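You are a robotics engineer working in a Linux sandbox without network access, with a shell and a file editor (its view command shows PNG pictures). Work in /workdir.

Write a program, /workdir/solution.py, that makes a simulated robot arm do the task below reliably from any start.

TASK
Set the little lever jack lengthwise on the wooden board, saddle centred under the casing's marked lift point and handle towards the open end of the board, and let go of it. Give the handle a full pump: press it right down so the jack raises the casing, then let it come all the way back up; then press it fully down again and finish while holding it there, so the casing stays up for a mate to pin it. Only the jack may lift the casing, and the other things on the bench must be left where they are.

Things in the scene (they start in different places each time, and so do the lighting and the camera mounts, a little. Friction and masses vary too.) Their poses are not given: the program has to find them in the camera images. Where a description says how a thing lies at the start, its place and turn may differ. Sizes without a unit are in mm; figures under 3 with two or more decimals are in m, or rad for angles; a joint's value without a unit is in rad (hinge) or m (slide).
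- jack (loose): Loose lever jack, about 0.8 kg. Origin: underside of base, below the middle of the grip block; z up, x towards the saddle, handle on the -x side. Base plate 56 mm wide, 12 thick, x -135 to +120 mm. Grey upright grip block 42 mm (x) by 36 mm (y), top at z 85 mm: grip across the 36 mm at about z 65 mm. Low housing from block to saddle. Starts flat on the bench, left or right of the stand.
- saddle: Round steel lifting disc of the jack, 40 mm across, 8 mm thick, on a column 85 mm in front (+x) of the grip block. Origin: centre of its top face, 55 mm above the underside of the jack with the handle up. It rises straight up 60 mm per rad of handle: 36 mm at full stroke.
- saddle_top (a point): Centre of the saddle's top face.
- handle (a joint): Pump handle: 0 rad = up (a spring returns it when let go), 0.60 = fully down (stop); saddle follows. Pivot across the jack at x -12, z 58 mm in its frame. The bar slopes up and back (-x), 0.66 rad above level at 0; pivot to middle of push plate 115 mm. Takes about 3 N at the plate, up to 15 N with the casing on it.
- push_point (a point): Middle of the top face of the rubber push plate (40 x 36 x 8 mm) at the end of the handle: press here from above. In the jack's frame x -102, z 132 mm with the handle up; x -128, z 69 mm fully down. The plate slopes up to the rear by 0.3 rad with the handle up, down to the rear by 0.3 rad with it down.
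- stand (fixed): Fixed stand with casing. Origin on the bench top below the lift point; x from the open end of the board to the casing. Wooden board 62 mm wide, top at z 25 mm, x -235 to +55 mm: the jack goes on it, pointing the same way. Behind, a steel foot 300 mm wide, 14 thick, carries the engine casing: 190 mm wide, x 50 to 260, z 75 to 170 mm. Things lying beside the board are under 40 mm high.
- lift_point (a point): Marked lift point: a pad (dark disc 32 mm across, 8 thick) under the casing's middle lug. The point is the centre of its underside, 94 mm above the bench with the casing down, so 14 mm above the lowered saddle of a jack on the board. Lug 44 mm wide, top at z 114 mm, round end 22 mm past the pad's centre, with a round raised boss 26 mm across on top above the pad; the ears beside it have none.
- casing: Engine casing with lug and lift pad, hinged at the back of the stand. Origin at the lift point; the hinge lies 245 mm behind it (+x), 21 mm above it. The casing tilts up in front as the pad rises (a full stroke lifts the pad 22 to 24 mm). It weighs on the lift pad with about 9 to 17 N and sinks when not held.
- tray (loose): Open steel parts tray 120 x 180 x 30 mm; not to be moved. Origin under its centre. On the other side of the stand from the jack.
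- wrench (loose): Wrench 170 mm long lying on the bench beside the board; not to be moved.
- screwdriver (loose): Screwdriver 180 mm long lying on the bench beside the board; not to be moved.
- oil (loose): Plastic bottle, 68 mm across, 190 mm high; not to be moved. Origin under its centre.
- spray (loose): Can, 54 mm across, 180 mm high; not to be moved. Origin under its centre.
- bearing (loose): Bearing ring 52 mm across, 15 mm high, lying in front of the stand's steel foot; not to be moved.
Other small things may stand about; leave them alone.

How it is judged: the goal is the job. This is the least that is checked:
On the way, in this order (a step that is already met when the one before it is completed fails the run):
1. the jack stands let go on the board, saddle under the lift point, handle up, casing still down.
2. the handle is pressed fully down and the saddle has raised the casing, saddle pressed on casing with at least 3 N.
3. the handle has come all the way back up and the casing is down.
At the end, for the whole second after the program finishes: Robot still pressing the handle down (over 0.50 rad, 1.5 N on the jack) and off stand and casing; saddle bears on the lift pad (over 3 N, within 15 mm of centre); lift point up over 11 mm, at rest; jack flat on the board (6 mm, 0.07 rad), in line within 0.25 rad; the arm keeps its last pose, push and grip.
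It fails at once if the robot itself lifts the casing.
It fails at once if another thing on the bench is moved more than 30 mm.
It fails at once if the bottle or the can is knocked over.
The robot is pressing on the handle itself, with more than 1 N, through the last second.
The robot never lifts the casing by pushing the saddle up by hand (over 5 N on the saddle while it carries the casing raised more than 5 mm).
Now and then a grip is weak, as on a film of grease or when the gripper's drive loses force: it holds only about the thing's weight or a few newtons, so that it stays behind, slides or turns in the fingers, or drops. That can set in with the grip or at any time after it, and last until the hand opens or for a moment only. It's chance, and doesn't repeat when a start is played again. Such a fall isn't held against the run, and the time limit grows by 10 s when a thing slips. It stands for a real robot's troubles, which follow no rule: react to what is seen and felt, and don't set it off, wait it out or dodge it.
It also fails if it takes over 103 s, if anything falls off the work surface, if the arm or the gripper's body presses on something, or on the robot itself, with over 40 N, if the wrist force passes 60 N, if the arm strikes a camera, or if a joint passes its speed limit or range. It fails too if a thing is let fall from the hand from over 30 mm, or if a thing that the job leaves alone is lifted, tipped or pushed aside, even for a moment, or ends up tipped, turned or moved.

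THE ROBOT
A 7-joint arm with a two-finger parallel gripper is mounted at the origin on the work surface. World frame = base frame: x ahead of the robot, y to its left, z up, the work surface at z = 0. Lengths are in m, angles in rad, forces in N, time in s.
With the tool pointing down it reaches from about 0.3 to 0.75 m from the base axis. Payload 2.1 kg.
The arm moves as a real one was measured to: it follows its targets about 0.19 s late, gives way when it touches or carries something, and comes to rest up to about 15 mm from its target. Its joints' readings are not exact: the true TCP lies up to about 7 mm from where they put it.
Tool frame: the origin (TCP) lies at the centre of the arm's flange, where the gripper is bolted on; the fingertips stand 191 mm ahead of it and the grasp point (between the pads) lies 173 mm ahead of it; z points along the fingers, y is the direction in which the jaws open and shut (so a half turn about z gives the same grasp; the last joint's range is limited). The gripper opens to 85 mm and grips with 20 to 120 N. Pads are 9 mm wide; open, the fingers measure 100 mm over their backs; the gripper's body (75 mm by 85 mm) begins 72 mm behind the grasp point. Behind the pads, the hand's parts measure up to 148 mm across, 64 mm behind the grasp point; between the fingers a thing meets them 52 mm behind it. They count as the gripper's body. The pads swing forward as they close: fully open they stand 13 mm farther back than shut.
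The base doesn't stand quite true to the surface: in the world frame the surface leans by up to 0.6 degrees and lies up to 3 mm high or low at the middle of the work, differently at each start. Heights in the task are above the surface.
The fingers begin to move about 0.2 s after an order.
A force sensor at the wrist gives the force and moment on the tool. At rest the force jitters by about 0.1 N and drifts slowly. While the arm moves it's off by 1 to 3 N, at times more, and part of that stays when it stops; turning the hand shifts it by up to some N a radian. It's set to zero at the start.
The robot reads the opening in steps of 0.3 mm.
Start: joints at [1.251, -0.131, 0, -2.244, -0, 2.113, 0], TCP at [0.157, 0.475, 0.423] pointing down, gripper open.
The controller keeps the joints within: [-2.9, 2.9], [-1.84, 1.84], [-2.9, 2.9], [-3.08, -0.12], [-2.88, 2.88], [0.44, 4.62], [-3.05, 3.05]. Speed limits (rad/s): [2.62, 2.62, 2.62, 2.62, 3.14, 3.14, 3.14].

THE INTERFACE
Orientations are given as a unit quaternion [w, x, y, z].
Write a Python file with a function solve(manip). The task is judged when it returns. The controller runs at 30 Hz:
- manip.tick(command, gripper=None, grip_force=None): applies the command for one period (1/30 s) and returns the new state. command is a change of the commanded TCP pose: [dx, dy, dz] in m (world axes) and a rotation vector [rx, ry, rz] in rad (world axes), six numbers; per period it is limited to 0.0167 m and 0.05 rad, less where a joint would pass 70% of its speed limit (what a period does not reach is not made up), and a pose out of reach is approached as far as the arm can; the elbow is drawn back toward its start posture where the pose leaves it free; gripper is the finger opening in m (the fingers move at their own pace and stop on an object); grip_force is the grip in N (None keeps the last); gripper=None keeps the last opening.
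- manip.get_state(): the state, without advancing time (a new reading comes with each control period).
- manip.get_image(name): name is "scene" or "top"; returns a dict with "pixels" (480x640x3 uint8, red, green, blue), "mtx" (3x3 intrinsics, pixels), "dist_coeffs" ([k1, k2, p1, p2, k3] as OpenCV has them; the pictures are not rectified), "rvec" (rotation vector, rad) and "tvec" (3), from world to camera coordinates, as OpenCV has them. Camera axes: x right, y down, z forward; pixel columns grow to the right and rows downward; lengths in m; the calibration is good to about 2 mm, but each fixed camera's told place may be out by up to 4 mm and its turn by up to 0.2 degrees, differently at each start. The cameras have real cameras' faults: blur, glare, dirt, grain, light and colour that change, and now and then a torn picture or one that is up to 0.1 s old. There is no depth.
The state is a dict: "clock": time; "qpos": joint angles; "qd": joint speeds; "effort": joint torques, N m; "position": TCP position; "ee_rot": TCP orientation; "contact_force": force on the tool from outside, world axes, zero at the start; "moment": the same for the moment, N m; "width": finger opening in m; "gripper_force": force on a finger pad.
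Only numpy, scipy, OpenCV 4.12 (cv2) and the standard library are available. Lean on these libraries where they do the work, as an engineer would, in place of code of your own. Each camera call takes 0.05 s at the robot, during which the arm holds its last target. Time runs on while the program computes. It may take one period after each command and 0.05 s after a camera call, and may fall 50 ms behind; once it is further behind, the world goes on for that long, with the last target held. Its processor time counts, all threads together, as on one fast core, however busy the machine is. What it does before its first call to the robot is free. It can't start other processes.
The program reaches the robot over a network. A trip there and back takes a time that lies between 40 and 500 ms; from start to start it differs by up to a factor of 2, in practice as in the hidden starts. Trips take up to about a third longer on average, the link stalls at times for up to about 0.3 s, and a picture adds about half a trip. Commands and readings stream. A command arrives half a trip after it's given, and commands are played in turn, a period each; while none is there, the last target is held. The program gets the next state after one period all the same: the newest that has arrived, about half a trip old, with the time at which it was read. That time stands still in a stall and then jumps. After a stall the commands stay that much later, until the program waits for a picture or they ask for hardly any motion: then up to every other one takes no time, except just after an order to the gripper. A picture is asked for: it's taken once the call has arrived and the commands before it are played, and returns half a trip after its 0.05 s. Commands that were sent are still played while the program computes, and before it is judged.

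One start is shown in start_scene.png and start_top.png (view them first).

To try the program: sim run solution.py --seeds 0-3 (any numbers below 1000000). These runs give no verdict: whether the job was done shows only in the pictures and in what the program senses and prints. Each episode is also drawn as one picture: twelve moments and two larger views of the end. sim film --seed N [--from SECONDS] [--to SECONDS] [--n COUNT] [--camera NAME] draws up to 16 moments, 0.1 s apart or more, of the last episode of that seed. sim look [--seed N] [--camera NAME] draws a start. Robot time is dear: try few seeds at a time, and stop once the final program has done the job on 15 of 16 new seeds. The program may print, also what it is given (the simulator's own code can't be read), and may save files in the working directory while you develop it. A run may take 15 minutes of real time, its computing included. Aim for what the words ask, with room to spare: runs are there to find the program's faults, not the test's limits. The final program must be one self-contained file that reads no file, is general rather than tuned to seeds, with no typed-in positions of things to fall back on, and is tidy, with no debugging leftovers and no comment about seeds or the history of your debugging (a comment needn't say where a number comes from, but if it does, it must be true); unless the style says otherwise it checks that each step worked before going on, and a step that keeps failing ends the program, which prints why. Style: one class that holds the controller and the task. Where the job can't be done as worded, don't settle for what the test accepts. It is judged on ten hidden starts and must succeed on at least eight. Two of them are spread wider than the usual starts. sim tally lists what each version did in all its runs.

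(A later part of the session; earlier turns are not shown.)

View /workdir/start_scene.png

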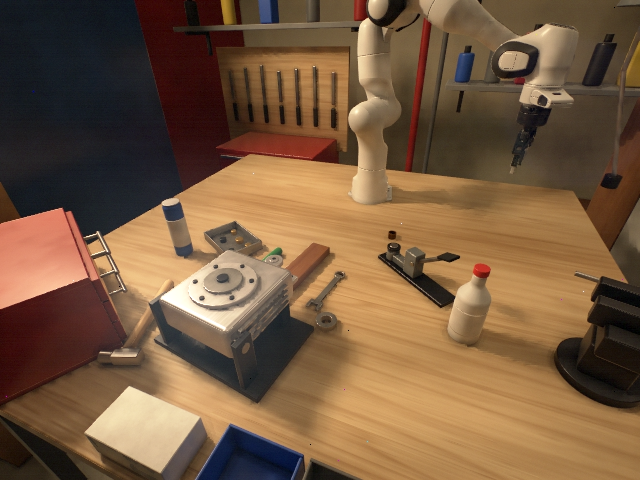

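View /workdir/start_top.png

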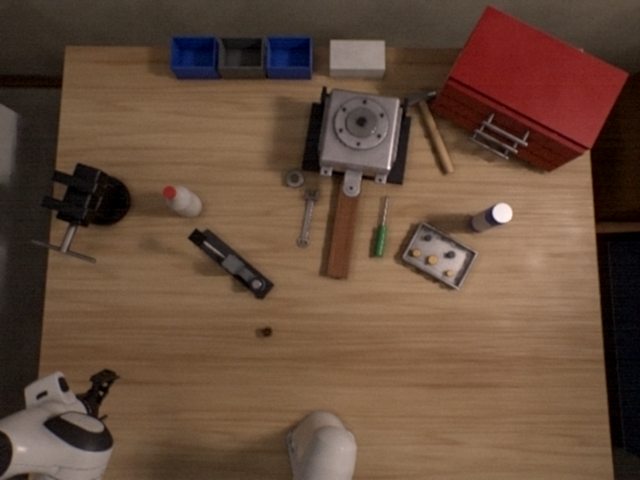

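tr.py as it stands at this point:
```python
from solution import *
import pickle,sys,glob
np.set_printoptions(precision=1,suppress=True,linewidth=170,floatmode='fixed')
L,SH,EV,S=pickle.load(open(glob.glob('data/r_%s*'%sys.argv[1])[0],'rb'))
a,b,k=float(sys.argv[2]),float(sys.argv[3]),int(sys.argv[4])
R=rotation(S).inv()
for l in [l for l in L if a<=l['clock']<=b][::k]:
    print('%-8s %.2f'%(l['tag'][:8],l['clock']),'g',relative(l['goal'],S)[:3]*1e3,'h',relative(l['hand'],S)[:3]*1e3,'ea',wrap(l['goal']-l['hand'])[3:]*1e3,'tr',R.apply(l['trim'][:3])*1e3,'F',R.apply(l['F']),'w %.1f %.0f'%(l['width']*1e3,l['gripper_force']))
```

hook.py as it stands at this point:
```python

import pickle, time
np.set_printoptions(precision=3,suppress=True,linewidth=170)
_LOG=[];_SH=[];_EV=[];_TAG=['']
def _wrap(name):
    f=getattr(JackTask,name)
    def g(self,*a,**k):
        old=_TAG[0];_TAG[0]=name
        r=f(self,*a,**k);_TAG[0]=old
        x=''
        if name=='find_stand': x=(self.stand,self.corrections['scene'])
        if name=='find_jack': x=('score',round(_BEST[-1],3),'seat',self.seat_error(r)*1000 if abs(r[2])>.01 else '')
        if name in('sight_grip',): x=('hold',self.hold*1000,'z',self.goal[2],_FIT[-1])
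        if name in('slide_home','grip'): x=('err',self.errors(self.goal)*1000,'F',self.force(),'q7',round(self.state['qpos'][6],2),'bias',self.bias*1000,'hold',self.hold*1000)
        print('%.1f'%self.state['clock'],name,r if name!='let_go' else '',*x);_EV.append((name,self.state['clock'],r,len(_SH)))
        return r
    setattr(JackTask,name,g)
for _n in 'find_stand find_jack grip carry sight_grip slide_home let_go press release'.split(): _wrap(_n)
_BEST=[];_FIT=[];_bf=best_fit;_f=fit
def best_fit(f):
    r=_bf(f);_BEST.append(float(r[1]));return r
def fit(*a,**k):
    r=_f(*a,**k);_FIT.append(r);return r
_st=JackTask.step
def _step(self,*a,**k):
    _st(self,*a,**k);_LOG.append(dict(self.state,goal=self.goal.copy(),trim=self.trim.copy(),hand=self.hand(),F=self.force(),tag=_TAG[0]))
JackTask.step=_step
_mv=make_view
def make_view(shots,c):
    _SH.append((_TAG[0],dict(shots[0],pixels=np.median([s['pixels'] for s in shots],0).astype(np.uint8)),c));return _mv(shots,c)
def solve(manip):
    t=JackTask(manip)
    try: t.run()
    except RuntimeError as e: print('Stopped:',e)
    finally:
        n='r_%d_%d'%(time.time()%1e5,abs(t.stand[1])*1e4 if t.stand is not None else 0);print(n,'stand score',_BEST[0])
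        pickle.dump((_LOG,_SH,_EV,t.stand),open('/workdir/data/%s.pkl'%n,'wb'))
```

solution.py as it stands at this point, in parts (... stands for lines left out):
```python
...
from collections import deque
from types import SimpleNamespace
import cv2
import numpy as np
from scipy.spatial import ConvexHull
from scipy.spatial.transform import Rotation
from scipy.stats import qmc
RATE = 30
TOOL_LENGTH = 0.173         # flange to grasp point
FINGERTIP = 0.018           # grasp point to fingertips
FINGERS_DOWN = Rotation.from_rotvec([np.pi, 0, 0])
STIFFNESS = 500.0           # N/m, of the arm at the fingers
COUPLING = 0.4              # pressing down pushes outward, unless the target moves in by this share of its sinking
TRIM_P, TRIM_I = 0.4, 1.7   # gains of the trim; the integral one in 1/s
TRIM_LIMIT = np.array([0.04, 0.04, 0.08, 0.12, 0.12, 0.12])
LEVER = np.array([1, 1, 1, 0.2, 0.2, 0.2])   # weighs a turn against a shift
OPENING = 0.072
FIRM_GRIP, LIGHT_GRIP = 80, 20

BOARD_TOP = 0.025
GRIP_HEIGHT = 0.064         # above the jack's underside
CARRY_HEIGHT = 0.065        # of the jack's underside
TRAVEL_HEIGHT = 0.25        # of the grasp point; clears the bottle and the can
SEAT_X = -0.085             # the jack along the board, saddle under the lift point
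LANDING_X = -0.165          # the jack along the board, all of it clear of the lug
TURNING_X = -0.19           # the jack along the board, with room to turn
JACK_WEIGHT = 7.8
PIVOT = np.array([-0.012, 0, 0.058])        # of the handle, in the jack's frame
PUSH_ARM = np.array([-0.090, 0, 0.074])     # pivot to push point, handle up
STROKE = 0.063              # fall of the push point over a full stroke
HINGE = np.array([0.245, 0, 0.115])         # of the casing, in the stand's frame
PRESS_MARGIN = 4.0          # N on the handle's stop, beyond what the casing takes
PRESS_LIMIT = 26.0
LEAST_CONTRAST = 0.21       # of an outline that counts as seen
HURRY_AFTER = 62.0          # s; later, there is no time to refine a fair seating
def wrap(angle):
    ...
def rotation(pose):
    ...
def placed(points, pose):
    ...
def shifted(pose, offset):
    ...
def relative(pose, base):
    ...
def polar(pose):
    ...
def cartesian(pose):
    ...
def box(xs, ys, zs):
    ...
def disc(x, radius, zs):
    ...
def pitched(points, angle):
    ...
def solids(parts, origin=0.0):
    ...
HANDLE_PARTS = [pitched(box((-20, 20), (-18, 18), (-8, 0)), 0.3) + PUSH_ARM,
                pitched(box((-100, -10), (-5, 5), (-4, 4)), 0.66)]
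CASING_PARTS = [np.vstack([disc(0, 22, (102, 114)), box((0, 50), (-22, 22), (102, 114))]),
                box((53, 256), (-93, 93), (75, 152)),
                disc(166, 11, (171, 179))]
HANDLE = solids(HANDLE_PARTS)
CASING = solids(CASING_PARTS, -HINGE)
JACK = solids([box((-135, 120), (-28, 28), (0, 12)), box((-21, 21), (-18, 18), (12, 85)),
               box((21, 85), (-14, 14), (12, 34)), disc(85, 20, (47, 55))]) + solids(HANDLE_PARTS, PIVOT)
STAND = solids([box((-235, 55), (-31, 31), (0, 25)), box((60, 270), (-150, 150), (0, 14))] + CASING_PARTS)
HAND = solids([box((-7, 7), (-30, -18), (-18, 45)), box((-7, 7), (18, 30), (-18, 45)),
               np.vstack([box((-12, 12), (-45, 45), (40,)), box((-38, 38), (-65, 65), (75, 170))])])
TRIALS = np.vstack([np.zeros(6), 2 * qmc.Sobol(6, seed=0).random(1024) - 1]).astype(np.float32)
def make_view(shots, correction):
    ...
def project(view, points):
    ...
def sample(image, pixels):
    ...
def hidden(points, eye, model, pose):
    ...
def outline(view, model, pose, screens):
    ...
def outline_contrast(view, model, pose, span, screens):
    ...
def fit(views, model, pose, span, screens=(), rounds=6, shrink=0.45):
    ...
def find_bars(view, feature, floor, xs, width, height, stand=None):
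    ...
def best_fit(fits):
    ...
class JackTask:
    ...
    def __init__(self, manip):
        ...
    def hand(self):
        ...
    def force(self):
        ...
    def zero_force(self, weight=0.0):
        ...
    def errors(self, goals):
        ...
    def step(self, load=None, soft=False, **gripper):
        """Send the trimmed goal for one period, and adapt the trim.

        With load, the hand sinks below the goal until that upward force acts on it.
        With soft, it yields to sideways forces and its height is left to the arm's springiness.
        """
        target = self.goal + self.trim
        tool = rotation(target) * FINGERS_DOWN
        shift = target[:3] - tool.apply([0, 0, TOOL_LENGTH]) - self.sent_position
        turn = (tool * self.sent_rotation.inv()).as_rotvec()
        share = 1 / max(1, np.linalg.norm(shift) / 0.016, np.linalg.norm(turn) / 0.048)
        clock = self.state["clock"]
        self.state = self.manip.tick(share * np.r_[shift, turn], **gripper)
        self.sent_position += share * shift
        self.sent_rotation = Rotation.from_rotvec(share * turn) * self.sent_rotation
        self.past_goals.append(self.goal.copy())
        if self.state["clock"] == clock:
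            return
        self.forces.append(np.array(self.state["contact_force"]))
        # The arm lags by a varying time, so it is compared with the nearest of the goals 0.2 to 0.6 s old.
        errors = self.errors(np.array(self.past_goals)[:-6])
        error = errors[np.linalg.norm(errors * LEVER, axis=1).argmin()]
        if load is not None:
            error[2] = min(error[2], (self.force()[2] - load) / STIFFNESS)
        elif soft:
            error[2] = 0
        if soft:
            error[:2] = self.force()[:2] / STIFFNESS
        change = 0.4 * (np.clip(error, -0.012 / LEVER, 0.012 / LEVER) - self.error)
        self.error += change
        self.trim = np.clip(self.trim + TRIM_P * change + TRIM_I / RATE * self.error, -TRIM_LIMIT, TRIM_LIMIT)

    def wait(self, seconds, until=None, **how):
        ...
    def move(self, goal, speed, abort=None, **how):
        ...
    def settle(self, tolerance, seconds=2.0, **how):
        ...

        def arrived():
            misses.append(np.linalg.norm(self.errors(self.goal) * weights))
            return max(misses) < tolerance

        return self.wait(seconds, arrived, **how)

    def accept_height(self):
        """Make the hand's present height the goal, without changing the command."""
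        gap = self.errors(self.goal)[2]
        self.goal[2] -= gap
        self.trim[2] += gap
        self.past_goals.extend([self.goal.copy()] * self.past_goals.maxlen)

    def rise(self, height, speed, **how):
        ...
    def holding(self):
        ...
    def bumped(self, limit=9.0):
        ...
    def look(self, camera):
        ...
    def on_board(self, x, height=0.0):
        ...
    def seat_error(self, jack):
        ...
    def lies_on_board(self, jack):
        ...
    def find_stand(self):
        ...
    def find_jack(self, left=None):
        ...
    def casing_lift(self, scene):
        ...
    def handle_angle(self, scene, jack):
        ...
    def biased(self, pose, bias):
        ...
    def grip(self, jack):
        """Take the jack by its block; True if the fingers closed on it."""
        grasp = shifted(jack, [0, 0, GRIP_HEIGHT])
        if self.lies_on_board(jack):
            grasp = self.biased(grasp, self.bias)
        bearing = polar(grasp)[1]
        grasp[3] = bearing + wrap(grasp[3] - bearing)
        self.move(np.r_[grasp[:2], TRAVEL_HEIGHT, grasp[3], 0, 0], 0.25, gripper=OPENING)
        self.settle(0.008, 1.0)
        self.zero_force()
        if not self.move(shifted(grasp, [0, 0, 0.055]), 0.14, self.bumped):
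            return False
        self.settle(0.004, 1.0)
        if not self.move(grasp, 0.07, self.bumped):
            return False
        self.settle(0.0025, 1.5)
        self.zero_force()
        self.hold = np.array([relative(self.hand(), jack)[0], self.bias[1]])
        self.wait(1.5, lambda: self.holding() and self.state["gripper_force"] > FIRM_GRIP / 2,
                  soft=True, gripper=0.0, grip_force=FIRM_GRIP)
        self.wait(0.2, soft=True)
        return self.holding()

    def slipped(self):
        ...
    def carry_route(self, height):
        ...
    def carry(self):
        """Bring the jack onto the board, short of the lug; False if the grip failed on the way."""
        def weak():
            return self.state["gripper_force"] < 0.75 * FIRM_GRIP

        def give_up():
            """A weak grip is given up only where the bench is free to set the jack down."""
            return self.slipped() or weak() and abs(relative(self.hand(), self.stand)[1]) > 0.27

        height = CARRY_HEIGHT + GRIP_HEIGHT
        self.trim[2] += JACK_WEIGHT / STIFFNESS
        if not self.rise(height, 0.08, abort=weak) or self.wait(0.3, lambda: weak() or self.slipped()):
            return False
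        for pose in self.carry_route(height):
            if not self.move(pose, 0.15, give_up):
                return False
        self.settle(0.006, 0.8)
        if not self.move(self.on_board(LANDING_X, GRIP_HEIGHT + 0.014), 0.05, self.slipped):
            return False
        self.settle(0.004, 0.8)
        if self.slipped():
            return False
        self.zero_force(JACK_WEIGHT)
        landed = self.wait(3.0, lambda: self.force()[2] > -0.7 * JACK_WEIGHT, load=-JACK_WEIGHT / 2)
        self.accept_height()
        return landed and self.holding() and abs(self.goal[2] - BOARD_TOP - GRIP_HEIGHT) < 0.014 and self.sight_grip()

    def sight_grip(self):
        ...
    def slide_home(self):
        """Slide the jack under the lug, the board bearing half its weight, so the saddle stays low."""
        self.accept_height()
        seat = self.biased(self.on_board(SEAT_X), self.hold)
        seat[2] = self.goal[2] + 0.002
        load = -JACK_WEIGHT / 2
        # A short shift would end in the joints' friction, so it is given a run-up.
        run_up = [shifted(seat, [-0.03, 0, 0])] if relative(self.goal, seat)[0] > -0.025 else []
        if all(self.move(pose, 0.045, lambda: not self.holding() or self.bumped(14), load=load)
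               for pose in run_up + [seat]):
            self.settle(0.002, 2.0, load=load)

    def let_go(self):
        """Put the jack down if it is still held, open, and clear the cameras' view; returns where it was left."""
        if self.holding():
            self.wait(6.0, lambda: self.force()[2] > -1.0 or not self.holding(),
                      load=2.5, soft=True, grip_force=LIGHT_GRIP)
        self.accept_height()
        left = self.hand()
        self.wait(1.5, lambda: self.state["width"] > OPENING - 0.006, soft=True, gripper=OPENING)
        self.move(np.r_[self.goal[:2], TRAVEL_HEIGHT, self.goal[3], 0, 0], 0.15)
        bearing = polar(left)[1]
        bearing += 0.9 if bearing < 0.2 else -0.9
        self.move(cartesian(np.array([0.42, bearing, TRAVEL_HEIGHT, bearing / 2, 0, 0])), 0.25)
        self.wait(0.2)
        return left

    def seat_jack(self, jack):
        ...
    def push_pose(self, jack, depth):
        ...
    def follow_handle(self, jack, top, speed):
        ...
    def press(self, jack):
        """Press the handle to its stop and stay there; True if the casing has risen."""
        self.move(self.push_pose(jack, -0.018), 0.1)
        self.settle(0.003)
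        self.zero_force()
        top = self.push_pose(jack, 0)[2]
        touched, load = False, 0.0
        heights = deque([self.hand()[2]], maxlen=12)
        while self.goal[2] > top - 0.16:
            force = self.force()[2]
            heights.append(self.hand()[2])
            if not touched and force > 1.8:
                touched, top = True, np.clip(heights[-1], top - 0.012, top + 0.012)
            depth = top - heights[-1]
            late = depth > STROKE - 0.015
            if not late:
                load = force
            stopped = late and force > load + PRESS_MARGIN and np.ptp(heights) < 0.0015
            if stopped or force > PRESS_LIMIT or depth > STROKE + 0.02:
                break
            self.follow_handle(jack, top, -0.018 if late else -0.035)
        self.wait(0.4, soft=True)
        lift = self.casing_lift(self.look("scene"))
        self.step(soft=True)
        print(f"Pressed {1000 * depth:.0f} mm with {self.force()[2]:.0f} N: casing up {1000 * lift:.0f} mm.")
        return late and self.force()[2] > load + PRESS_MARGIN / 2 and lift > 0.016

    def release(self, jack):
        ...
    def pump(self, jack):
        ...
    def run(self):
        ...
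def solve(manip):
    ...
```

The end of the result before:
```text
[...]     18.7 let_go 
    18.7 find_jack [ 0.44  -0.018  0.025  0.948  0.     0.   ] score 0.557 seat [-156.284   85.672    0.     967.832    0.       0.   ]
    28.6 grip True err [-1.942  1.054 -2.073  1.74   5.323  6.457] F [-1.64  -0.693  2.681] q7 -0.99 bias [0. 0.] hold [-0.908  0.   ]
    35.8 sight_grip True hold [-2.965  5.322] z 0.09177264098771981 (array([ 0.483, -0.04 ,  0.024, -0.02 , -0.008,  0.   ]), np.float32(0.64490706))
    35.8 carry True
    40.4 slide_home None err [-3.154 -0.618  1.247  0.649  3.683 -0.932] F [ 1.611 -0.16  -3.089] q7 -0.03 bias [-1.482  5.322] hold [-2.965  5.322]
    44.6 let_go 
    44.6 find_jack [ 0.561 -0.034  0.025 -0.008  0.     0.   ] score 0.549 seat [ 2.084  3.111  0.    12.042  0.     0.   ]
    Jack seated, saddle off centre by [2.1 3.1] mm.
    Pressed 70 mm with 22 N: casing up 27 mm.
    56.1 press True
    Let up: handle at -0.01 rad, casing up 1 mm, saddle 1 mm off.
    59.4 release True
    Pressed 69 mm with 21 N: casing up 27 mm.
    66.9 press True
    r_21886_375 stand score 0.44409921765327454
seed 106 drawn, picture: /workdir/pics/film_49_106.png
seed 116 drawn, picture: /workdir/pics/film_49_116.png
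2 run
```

```bash
cd /workdir; python3 tr.py 21890 33.5 44 6; python3 tr.py 21890 51.5 57.5 6
```

```text
carry    33.51 g [-190.0    0.0  129.0] h [-194.0    0.2  128.6] ea [83.9  4.1  3.2] tr [-0.3 -0.3 17.7] F [ 0.1  0.1 -8.5] w 33.9 82
carry    33.72 g [-190.0    0.0  129.0] h [-194.0    0.1  128.7] ea [284.0   3.9   3.1] tr [ 1.3 -0.3 17.9] F [ 0.2 -0.0 -8.4] w 33.9 82
carry    33.87 g [-190.0    0.0  129.0] h [-193.9    0.3  128.8] ea [481.5  -0.5   0.8] tr [ 2.7 -0.4 17.9] F [ 0.5  0.6 -8.6] w 33.9 82
carry    34.11 g [-190.0    0.0  129.0] h [-193.6   -0.5  129.3] ea [495.5  -5.6  -5.0] tr [ 3.9 -0.2 17.7] F [-0.7  0.0 -8.8] w 33.9 82
carry    34.31 g [-190.0    0.0  129.0] h [-193.1   -1.1  129.7] ea [423.4  -5.5 -10.2] tr [ 4.9  0.3 17.4] F [-0.2 -0.6 -9.3] w 33.9 82
carry    34.51 g [-190.0    0.0  129.0] h [-192.2   -0.7  130.3] ea [250.6  -2.0 -13.0] tr [ 5.5  0.6 16.9] F [ 0.5 -0.5 -7.5] w 33.9 82
carry    34.72 g [-190.0    0.0  129.0] h [-191.6    0.3  130.7] ea [ 83.0   1.3 -12.3] tr [ 5.9  0.4 16.2] F [ 0.9 -0.6 -8.3] w 33.9 82
carry    34.91 g [-190.0    0.0  129.0] h [-191.5    0.7  130.7] ea [37.9  2.5 -9.5] tr [ 6.3 -0.0 15.6] F [ 0.8  0.2 -8.3] w 33.9 82
carry    35.11 g [-186.9    0.0  125.8] h [-191.4    0.5  130.7] ea [28.3  2.7 -7.7] tr [ 6.8 -0.2 15.0] F [ 0.7 -0.0 -8.5] w 33.9 82
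carry    35.31 g [-177.5    0.0  116.0] h [-191.3    0.3  130.3] ea [23.9  1.5 -6.9] tr [ 7.2 -0.3 14.6] F [ 0.9  0.1 -8.4] w 33.9 82
carry    35.51 g [-168.1    0.0  106.2] h [-189.7    0.0  127.2] ea [11.1 -7.5 -4.4] tr [ 7.3 -0.2 15.1] F [ 0.2  0.3 -8.1] w 33.9 82
carry    35.71 g [-165.0   -0.0  103.0] h [-181.6   -0.2  119.1] ea [ 2.2 -9.5 -1.0] tr [ 7.5 -0.1 15.5] F [ 0.3  0.1 -8.1] w 33.9 82
carry    35.91 g [-165.0   -0.0  103.0] h [-172.9   -0.2  109.6] ea [ -1.2 -10.4   2.8] tr [ 7.7  0.0 15.8] F [ 0.6 -0.3 -9.1] w 33.9 82
carry    36.12 g [-165.0   -0.0  103.0] h [-169.6    0.5  105.2] ea [ -3.6 -13.3   5.4] tr [ 8.6 -0.2 16.0] F [ 0.9  0.1 -9.1] w 33.9 82
carry    36.31 g [-165.0   -0.0  103.0] h [-168.5    0.5  105.3] ea [ -3.9 -10.8   5.9] tr [10.4 -0.5 14.5] F [ 0.6 -0.1 -8.4] w 33.9 82
carry    36.42 g [-165.0   -0.0  103.0] h [-167.7    0.1  105.6] ea [-3.0 -8.0  6.0] tr [10.9 -0.4 13.8] F [ 0.0  0.0 -7.8] w 33.9 82
carry    36.71 g [-165.0   -0.0  103.0] h [-165.4   -1.1  105.9] ea [-1.9 -0.4  5.8] tr [10.4 -0.1 11.8] F [ 0.1 -0.0 -7.9] w 33.9 82
carry    36.91 g [-165.0   -0.0  103.0] h [-165.3   -1.3  105.3] ea [-2.0 -0.2  6.1] tr [10.2  0.6  8.2] F [ 0.2 -0.0 -8.1] w 33.9 82
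carry    37.10 g [-165.0   -0.0  103.0] h [-165.2   -1.4  104.9] ea [-2.6 -0.1  6.8] tr [10.2  1.1  5.3] F [ 0.1 -0.1 -8.2] w 33.9 82
carry    37.32 g [-165.0   -0.0  103.0] h [-164.9   -1.3  103.0] ea [-3.9 -0.1  7.8] tr [10.1  1.5  2.5] F [ 0.0  0.2 -8.1] w 33.9 82
carry    37.52 g [-165.0   -0.0  103.0] h [-163.4   -1.0  100.8] ea [-4.8  3.9  7.8] tr [9.5 1.9 0.8] F [-0.4 -0.3 -6.4] w 33.9 82
carry    37.71 g [-165.0   -0.0  103.0] h [-162.1   -0.7  100.1] ea [-4.0  7.7  5.5] tr [ 8.3  2.0 -0.1] F [-0.4 -0.2 -5.7] w 33.9 82
slide_ho 38.83 g [-163.2   -0.1  100.0] h [-160.6    0.0   99.0] ea [ 0.5 11.9 -1.0] tr [6.3 1.8 3.7] F [-0.4 -0.3 -3.9] w 33.9 82
slide_ho 39.02 g [-156.3   -0.6  100.2] h [-160.6    0.0   99.0] ea [ 0.3 11.9 -0.7] tr [5.3 1.8 3.9] F [-0.3 -0.3 -3.9] w 33.9 82
slide_ho 39.22 g [-145.5   -1.4  100.4] h [-160.1   -0.1   99.1] ea [-0.9 12.2 -0.3] tr [6.1 1.7 4.0] F [-1.1 -0.1 -3.8] w 33.9 82
slide_ho 39.42 g [-132.0   -2.5  100.8] h [-153.3   -0.8   99.2] ea [-1.7 13.9 -0.2] tr [6.3 1.7 2.9] F [-1.2  0.1 -5.0] w 33.9 82
slide_ho 39.63 g [-117.9   -3.7  101.2] h [-139.2   -2.0   98.9] ea [-0.9 16.8 -0.1] tr [6.1 1.8 2.6] F [-0.6 -0.4 -4.3] w 33.9 82
slide_ho 39.83 g [-105.1   -5.0  101.5] h [-123.8   -3.2   98.4] ea [-0.1 20.3  0.1] tr [5.7 1.8 2.1] F [-0.2 -1.1 -5.0] w 33.9 82
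slide_ho 40.02 g [-95.5  -6.1 101.8] h [-109.1   -4.6   98.8] ea [ 0.1 17.0  0.8] tr [6.1 1.8 1.7] F [-1.3 -0.6 -4.2] w 33.9 82
slide_ho 40.23 g [-90.3  -6.7 101.9] h [-96.7  -5.9  99.2] ea [ 0.1 12.1  1.2] tr [5.9 1.8 2.8] F [-1.2 -0.2 -2.9] w 33.9 83
slide_ho 40.42 g [-89.6  -6.8 101.9] h [-87.9  -6.8  99.6] ea [0.0 8.3 1.4] tr [5.0 1.8 3.9] F [-0.7 -0.0 -2.4] w 33.9 83
slide_ho 40.62 g [-89.6  -6.8 101.9] h [-84.5  -7.1 100.1] ea [0.1 4.6 1.4] tr [2.7 2.0 4.5] F [-0.8 -0.1 -2.8] w 33.9 83
slide_ho 40.83 g [-89.6  -6.8 101.9] h [-84.4  -7.1 100.3] ea [0.2 3.6 1.2] tr [0.8 2.1 4.8] F [-0.1 -0.1 -3.3] w 33.9 83
slide_ho 41.02 g [-89.6  -6.8 101.9] h [-84.4  -7.1 100.3] ea [0.3 3.5 1.1] tr [-1.0  2.2  5.0] F [ 0.2 -0.2 -3.5] w 33.9 83
slide_ho 41.23 g [-89.6  -6.8 101.9] h [-84.4  -7.1 100.2] ea [0.5 3.4 1.0] tr [-2.7  2.3  5.1] F [ 0.6 -0.2 -3.7] w 33.9 82
slide_ho 41.43 g [-89.6  -6.8 101.9] h [-84.5  -7.1 100.2] ea [0.7 3.3 0.8] tr [-4.5  2.4  4.9] F [ 0.9 -0.2 -4.0] w 33.9 82
slide_ho 41.62 g [-89.6  -6.8 101.9] h [-84.6  -7.0 100.2] ea [0.9 2.9 0.6] tr [-6.2  2.5  4.8] F [ 1.1 -0.2 -3.9] w 33.9 82
slide_ho 41.83 g [-89.6  -6.8 101.9] h [-84.7  -7.0 100.2] ea [0.9 2.5 0.5] tr [-7.8  2.6  5.1] F [ 1.2 -0.3 -3.6] w 33.9 82
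slide_ho 42.02 g [-89.6  -6.8 101.9] h [-84.8  -6.9 100.1] ea [0.9 2.0 0.5] tr [-9.4  2.6  5.5] F [ 1.2 -0.4 -3.4] w 33.9 82
slide_ho 42.23 g [-89.6  -6.8 101.9] h [-85.1  -6.9  99.9] ea [0.9 1.6 0.4] tr [-10.9   2.6   6.2] F [ 1.4 -0.4 -3.0] w 33.9 82
let_go   42.42 g [-89.6  -6.8 101.9] h [-85.2  -6.9  99.9] ea [0.8 1.3 0.4] tr [-9.4  2.2  1.6] F [ 1.4 -0.5 -3.0] w 33.9 82
let_go   42.62 g [-89.6  -6.8 101.9] h [-85.9  -6.8  99.7] ea [0.5 0.8 0.2] tr [-7.8  1.8 -2.8] F [ 1.5 -0.4 -2.8] w 33.9 82
let_go   42.83 g [-89.6  -6.8 101.9] h [-86.2  -7.0  99.6] ea [-0.8  0.2 -0.4] tr [-7.0  1.9 -5.8] F [ 1.3 -0.1 -2.1] w 33.9 83
let_go   43.02 g [-89.6  -6.8 101.9] h [-86.3  -7.1  99.4] ea [-1.5 -0.3 -0.6] tr [-5.9  2.0 -8.5] F [ 1.4  0.0 -1.6] w 33.9 83
let_go   43.23 g [-89.6  -6.8  99.2] h [-86.5  -7.1  99.0] ea [-1.5 -1.0 -0.6] tr [-6.1  2.0 -4.2] F [ 0.2 -0.1  0.3] w 33.9 83
let_go   43.42 g [-89.6  -6.8  99.2] h [-86.6  -7.1  98.8] ea [-1.5 -1.4 -0.6] tr [-6.7  1.7 -3.9] F [-0.0 -0.2  1.1] w 36.4 0
let_go   43.63 g [-89.6  -6.8  99.2] h [-89.7  -6.9  96.0] ea [-1.8 -8.4 -0.5] tr [-6.7  2.0 -3.9] F [-0.3 -0.0  0.2] w 67.3 0
let_go   43.83 g [-89.6  -6.8 113.6] h [-90.2  -6.8  95.7] ea [-2.0 -9.4 -0.5] tr [-6.6  2.0 -3.3] F [-0.2  0.0  0.2] w 72.0 0
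press    51.52 g [-191.0   -8.8  193.0] h [-195.1   -8.5  206.8] ea [-3.6 21.0  2.1] tr [-1.5  4.0  0.5] F [0.4 0.4 0.3] w 0.0 0
press    51.73 g [-191.0   -8.8  193.0] h [-195.9   -8.1  193.1] ea [ 0.6  4.8 -6.1] tr [0.3 3.8 0.3] F [ 0.0 -0.3 -0.2] w 0.0 0
press    51.92 g [-191.0   -8.8  193.0] h [-195.9   -7.5  191.5] ea [  3.7   0.0 -11.7] tr [2.1 3.3 1.2] F [ 0.1 -0.3 -0.2] w 0.0 0
press    52.12 g [-191.0   -8.8  193.0] h [-194.0   -6.0  192.7] ea [  5.5   1.8 -15.8] tr [2.9 2.2 1.1] F [ 0.1 -0.0  0.6] w 0.0 0
press    52.33 g [-191.0   -8.8  193.0] h [-192.4   -5.4  193.5] ea [  5.0   2.8 -15.1] tr [3.1 0.8 0.8] F [ 0.3 -0.3 -0.0] w 0.0 0
press    52.53 g [-191.0   -8.8  193.0] h [-191.5   -6.3  193.7] ea [ 3.1  2.4 -9.6] tr [ 3.0 -0.1  0.5] F [ 0.1 -0.1 -0.0] w 0.0 0
press    52.73 g [-191.0   -8.8  190.7] h [-191.2   -7.6  193.4] ea [ 1.5  0.9 -4.3] tr [ 3.0 -0.3  0.4] F [ 0.2 -0.0 -0.1] w 0.0 0
press    52.92 g [-191.0   -8.8  183.7] h [-191.2   -8.5  192.9] ea [ 0.5 -0.7 -1.0] tr [ 3.1 -0.1  0.5] F [ 0.0 -0.0  0.1] w 0.0 0
press    53.12 g [-191.0   -8.8  176.7] h [-190.9   -8.8  191.9] ea [ 0.2 -1.5 -0.1] tr [3.1 0.0 0.5] F [-0.2 -0.3  0.5] w 0.0 0
press    53.33 g [-191.0   -8.8  169.7] h [-188.6   -8.5  187.5] ea [ 0.3 -1.3 -0.6] tr [ 2.1 -0.1  0.4] F [ 0.1 -0.2  0.1] w 0.0 0
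press    53.53 g [-199.0   -9.2  162.7] h [-188.2   -8.3  181.4] ea [ 0.5 -5.6 -1.2] tr [ 0.6 -0.4  0.6] F [-1.4 -0.7  2.5] w -0.0 1
press    53.73 g [-203.6   -9.4  155.7] h [-189.5   -8.4  176.6] ea [ 0.6 -6.9 -1.0] tr [-1.3 -0.6  0.6] F [-2.4 -0.3  3.9] w -0.0 2
press    53.93 g [-208.4   -9.4  148.7] h [-194.3   -8.5  168.3] ea [ 0.6 -8.6 -1.3] tr [-2.1 -0.6  0.6] F [-1.1  0.1  3.2] w -0.0 1
press    54.13 g [-212.8   -9.5  141.7] h [-198.4   -8.5  160.8] ea [ 0.2 -2.5 -1.1] tr [-2.8 -0.4  0.6] F [-1.5  0.1  7.3] w -0.0 5
press    54.33 g [-215.5   -9.6  134.7] h [-198.7   -8.5  161.2] ea [ 0.3 14.0 -0.8] tr [-2.9  0.1  0.6] F [-0.2  0.5 10.0] w -0.0 5
press    54.52 g [-218.7   -9.8  127.7] h [-201.1   -8.5  156.6] ea [ 0.4 24.2  0.1] tr [-2.9 -0.2  0.6] F [-0.3 -0.2 10.4] w -0.0 5
press    54.73 g [-221.6   -9.8  120.7] h [-203.6   -8.5  151.1] ea [ 0.4 29.9  0.6] tr [-1.8  0.3  0.6] F [1.2 0.4 9.5] w -0.0 5
press    54.92 g [-224.3   -9.9  113.7] h [-205.2   -8.5  147.3] ea [-0.1 31.8  0.9] tr [0.3 0.4 0.6] F [2.5 0.4 9.2] w -0.0 5
press    55.12 g [-226.8  -10.0  106.7] h [-207.0   -8.5  141.5] ea [-0.2 25.2  0.7] tr [2.2 0.8 0.6] F [2.4 0.4 9.5] w -0.0 5
press    55.33 g [-228.7  -10.0   99.7] h [-208.7   -8.5  134.2] ea [-0.1 12.6  0.3] tr [3.1 0.5 0.6] F [ 1.6 -0.2 10.4] w -0.0 5
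press    55.52 g [-228.6  -10.0   96.1] h [-210.0   -8.4  126.5] ea [0.1 0.5 0.1] tr [3.3 0.2 0.6] F [ 1.0 -0.5  9.9] w -0.0 5
press    55.73 g [-227.9   -9.9   92.5] h [-210.9   -8.5  118.7] ea [ 0.2 -6.4 -0.2] tr [ 4.0 -0.1  0.6] F [ 1.1 -0.1 10.0] w -0.0 5
press    55.92 g [-228.0   -9.9   88.9] h [-210.9   -8.5  116.5] ea [ 0.3 -7.5 -0.3] tr [2.1 0.2 0.6] F [-2.3  0.1 18.9] w -0.0 9
press    56.11 g [-229.4  -10.0   85.3] h [-210.8   -8.5  116.4] ea [ 0.3 -6.9 -0.2] tr [-1.2  0.5  0.6] F [-3.7  0.4 19.2] w -0.0 10
press    56.33 g [-229.6  -10.0   84.7] h [-210.9   -8.5  115.7] ea [ 0.7 -4.0 -0.0] tr [-5.3  0.7  0.6] F [-5.8  0.1 25.1] w -0.0 14
press    56.52 g [-229.6  -10.0   84.7] h [-211.1   -8.4  115.4] ea [0.9 1.6 0.3] tr [-10.0   0.3   0.6] F [-6.2 -0.2 29.2] w -0.0 15
release  57.41 g [-226.5   -9.8   90.7] h [-211.9   -8.4  115.6] ea [-0.8 25.2  1.4] tr [-10.2   0.3   0.6] F [-1.8 -0.1 25.3] w -0.0 12
```

```bash
cd /workdir; python3 - <<'E'
s=open('solution.py').read()
def rep(a,b,n=1):
    global s
    assert s.count(a)==n,(a,s.count(a))
    s=s.replace(a,b)
a=s.index("    def accept_height");b=s.index("    def rise")
s=s[:a]+'''    def anchor(self, *axes):
        """Make the hand's present place the goal along these axes, without changing the command."""
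        gap = self.errors(self.goal) * np.isin(range(6), axes)
        self.goal = self.goal - gap
        self.trim = self.trim + gap
        self.past_goals.extend([self.goal] * self.past_goals.maxlen)

'''+s[b:]
s=s.replace("self.accept_height()","self.anchor(2)").replace("self.past_goals.append(self.goal.copy())","self.past_goals.append(self.goal)")
a=s.index("        # A short shift would end");b=s.index("    def let_go")
s=s[:a]+'''        # The joints' friction would swallow a small shift or a reversal: take a run-up, and stop short at first.
        stops = [-0.035, -0.009] if relative(self.goal, seat)[0] > -0.03 else [-0.009]
        for x in stops:
            if not self.move(shifted(seat, [x, 0, 0]), 0.05, lambda: not self.holding() or self.bumped(14), load=load):
                return
        self.wait(0.3, load=load)
        self.anchor(0)
        self.move(seat, 0.05, load=load)
        self.settle(0.002, 1.2, load=load)

'''+s[b:]
rep("        grasp[3] = bearing + wrap(grasp[3] - bearing)\n","        # Past the wrist's range the hand stays a little askew, and the closing jaws turn the jack.\n        grasp[3] = bearing + np.clip(wrap(grasp[3] - bearing), -WRIST_RANGE, WRIST_RANGE)\n")
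rep("OPENING = 0.072","WRIST_RANGE = 3.0\nOPENING = 0.072")
rep("maxlen=12)","maxlen=9)")
open('solution.py','w').write(s)
E
sed -i "s/round(_BEST\[-1\],3)/np.round(_BEST[-2:],3),'thr',round(self.jack_contrast,3)/" hook.py
cat solution.py hook.py > dev.py; echo "WRIST_RANGE=2.84" >> dev.py; sim run dev.py --seeds 7,108,114,115
```

```text
seed 7: ran (69.38 s, 4.1 s of it while the program computed)
  peaks (forces smoothed over 0.04 s; joint_speed as a share of its limit): {'wrist_N': 20.28, 'joint_speed': 0.48}
  printed:
    0.0 find_stand None [ 0.678  0.129  0.    -0.13   0.     0.   ] [-0.004  0.008 -0.    -0.01   0.     0.   ]
    0.0 find_jack [ 0.398 -0.397  0.     2.511  0.     0.   ] score [0.407 0.519] thr 0.337 seat 
    13.9 grip True err [ -1.618  -0.124  -0.873 -11.864  -3.41   -1.65 ] F [-1.602  1.307  3.412] q7 2.79 bias [0. 0.] hold [0.654 0.   ]
    25.8 sight_grip False hold [ 9.36  12.949] z 0.09594968914558857 (array([ 0.515,  0.138,  0.022, -0.162, -0.115,  0.   ]), np.float32(0.4723556))
    25.8 carry False
    The jack is not held as it should be: letting go to look again.
    30.6 let_go 
    30.6 find_jack [ 0.507  0.146  0.025 -0.275  0.     0.   ] score [0.513 0.526] thr 0.337 seat [ -87.596  -18.021    0.    -145.094    0.       0.   ]
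    39.7 grip True err [-0.854  0.44  -1.057 -0.241  4.862  3.136] F [-1.219 -0.096  1.489] q7 0.59 bias [0.    7.925] hold [-1.889  7.925]
    42.3 slide_home None err [-0.281 -0.229  1.216 -0.092  2.371  0.356] F [-1.439 -0.046 -1.371] q7 0.39 bias [0.    7.925] hold [-1.889  7.925]
    46.4 let_go 
    46.4 find_jack [ 0.593  0.142  0.025 -0.125  0.     0.   ] score [0.501 0.511] thr 0.337 seat [-0.712  2.49   0.     5.303  0.     0.   ]
    Jack seated, saddle off centre by [-0.7  2.5] mm.
    Pressed 68 mm with 20 N: casing up 25 mm.
    57.9 press True
    Let up: handle at 0.03 rad, casing up -1 mm, saddle 6 mm off.
    61.0 release True
    Pressed 65 mm with 18 N: casing up 25 mm.
    68.0 press True
    r_22104_1290 stand score 0.4072747230529785
seed 108: ran (50.86 s, 3.26 s of it while the program computed)
  peaks (forces smoothed over 0.04 s; joint_speed as a share of its limit): {'wrist_N': 21.72, 'joint_speed': 0.47}
  printed:
    0.0 find_stand None [ 0.676  0.035  0.    -0.077  0.     0.   ] [-0.007  0.001  0.     0.     0.     0.   ]
    0.0 find_jack [ 0.431 -0.438  0.    -1.329  0.     0.   ] score [0.353 0.539] thr 0.35 seat 
    12.4 grip True err [-2.515 -0.304 -2.993 -1.134  3.322 -5.19 ] F [-1.488  2.23   4.861] q7 0.49 bias [0. 0.] hold [-1.014  0.   ]
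    21.4 sight_grip True hold [2.544 5.477] z 0.0951038828010542 (array([ 0.506,  0.042,  0.023, -0.059, -0.001,  0.   ]), np.float32(0.5477199))
    21.4 carry True
    24.8 slide_home None err [ 0.617 -0.234  0.846 -2.074  2.379  1.118] F [-1.04   0.248 -3.961] q7 0.16 bias [1.272 5.477] hold [2.544 5.477]
    28.8 let_go 
    28.8 find_jack [ 0.592  0.042  0.025 -0.073  0.     0.   ] score [0.433 0.441] thr 0.35 seat [1.019 0.828 0.    3.668 0.    0.   ]
    Jack seated, saddle off centre by [1.  0.8] mm.
    Pressed 66 mm with 21 N: casing up 26 mm.
    39.5 press True
    Let up: handle at -0.00 rad, casing up 0 mm, saddle 1 mm off.
    42.6 release True
    Pressed 66 mm with 19 N: casing up 26 mm.
    49.5 press True
    r_22060_351 stand score 0.3532087504863739
seed 114: ran (50.78 s, 2.97 s of it while the program computed)
  peaks (forces smoothed over 0.04 s; joint_speed as a share of its limit): {'wrist_N': 21.3, 'joint_speed': 0.45}
  printed:
    0.0 find_stand None [ 0.643 -0.096  0.     0.096  0.     0.   ] [-0.004  0.002 -0.005  0.005  0.     0.   ]
    0.0 find_jack [ 0.453  0.391  0.    -0.181  0.     0.   ] score [0.437 0.401] thr 0.261 seat 
    10.8 grip True err [ -1.739  -6.454  -3.862 -11.529   4.883 -13.346] F [-0.918  0.722  3.032] q7 0.86 bias [0. 0.] hold [-1.823  0.   ]
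    20.5 sight_grip True hold [6.242 6.25 ] z 0.09578332936161532 (array([ 0.469, -0.122,  0.022,  0.087, -0.007,  0.   ]), np.float32(0.5839364))
    20.5 carry True
    24.0 slide_home None err [ 0.267 -0.912  1.176  2.562  4.228 -4.923] F [-0.788 -0.029 -3.869] q7 -0.28 bias [3.121 6.25 ] hold [6.242 6.25 ]
    28.0 let_go 
    28.0 find_jack [ 0.559 -0.102  0.025  0.083  0.     0.   ] score [0.546 0.551] thr 0.261 seat [  0.404   1.584  -0.    -12.854   0.      0.   ]
    Jack seated, saddle off centre by [0.4 1.6] mm.
    Pressed 68 mm with 20 N: casing up 25 mm.
    38.9 press True
    Let up: handle at -0.01 rad, casing up -1 mm, saddle 2 mm off.
    42.2 release True
    Pressed 66 mm with 21 N: casing up 25 mm.
    49.4 press True
    r_22066_960 stand score 0.43688488006591797
seed 115: ran (52.25 s, 2.63 s of it while the program computed)
  peaks (forces smoothed over 0.04 s; joint_speed as a share of its limit): {'wrist_N': 21.65, 'joint_speed': 0.46}
  printed:
    0.0 find_stand None [ 0.693 -0.076  0.     0.162  0.     0.   ] [-0.001 -0.008 -0.008 -0.001  0.     0.   ]
    0.0 find_jack [ 0.42  -0.305  0.    -2.036  0.     0.   ] score [0.323 0.432] thr 0.281 seat 
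    12.8 grip True err [-3.229  0.957 -1.904 -9.838 -0.798 -8.964] F [-0.916  0.72   3.914] q7 1.37 bias [0. 0.] hold [-2.026  0.   ]
    20.9 sight_grip True hold [9.169 0.637] z 0.09062921115283601 (array([ 0.52 , -0.106,  0.024,  0.164, -0.   ,  0.   ]), np.float32(0.5415848))
    20.9 carry True
    24.5 slide_home None err [ 0.044  0.183  1.971 -0.5    2.339  0.674] F [-0.328 -0.096 -3.656] q7 -0.29 bias [4.585 0.637] hold [9.169 0.637]
    28.7 let_go 
    28.7 find_jack [ 0.612 -0.088  0.025  0.145  0.     0.   ] score [0.367 0.385] thr 0.281 seat [  2.655  -0.053   0.    -17.116   0.      0.   ]
    Jack seated, saddle off centre by [ 2.7 -0.1] mm.
    Pressed 67 mm with 21 N: casing up 26 mm.
    40.0 press True
    Let up: handle at 0.00 rad, casing up -0 mm, saddle 3 mm off.
    43.3 release True
    Pressed 64 mm with 21 N: casing up 25 mm.
    50.8 press True
    r_22064_757 stand score 0.32265883684158325
seed 7 drawn, picture: /workdir/pics/film_53_7.png
seed 108 drawn, picture: /workdir/pics/film_53_108.png
seed 114 drawn, picture: /workdir/pics/film_53_114.png
seed 115 drawn, picture: /workdir/pics/film_53_115.png
4 run
```

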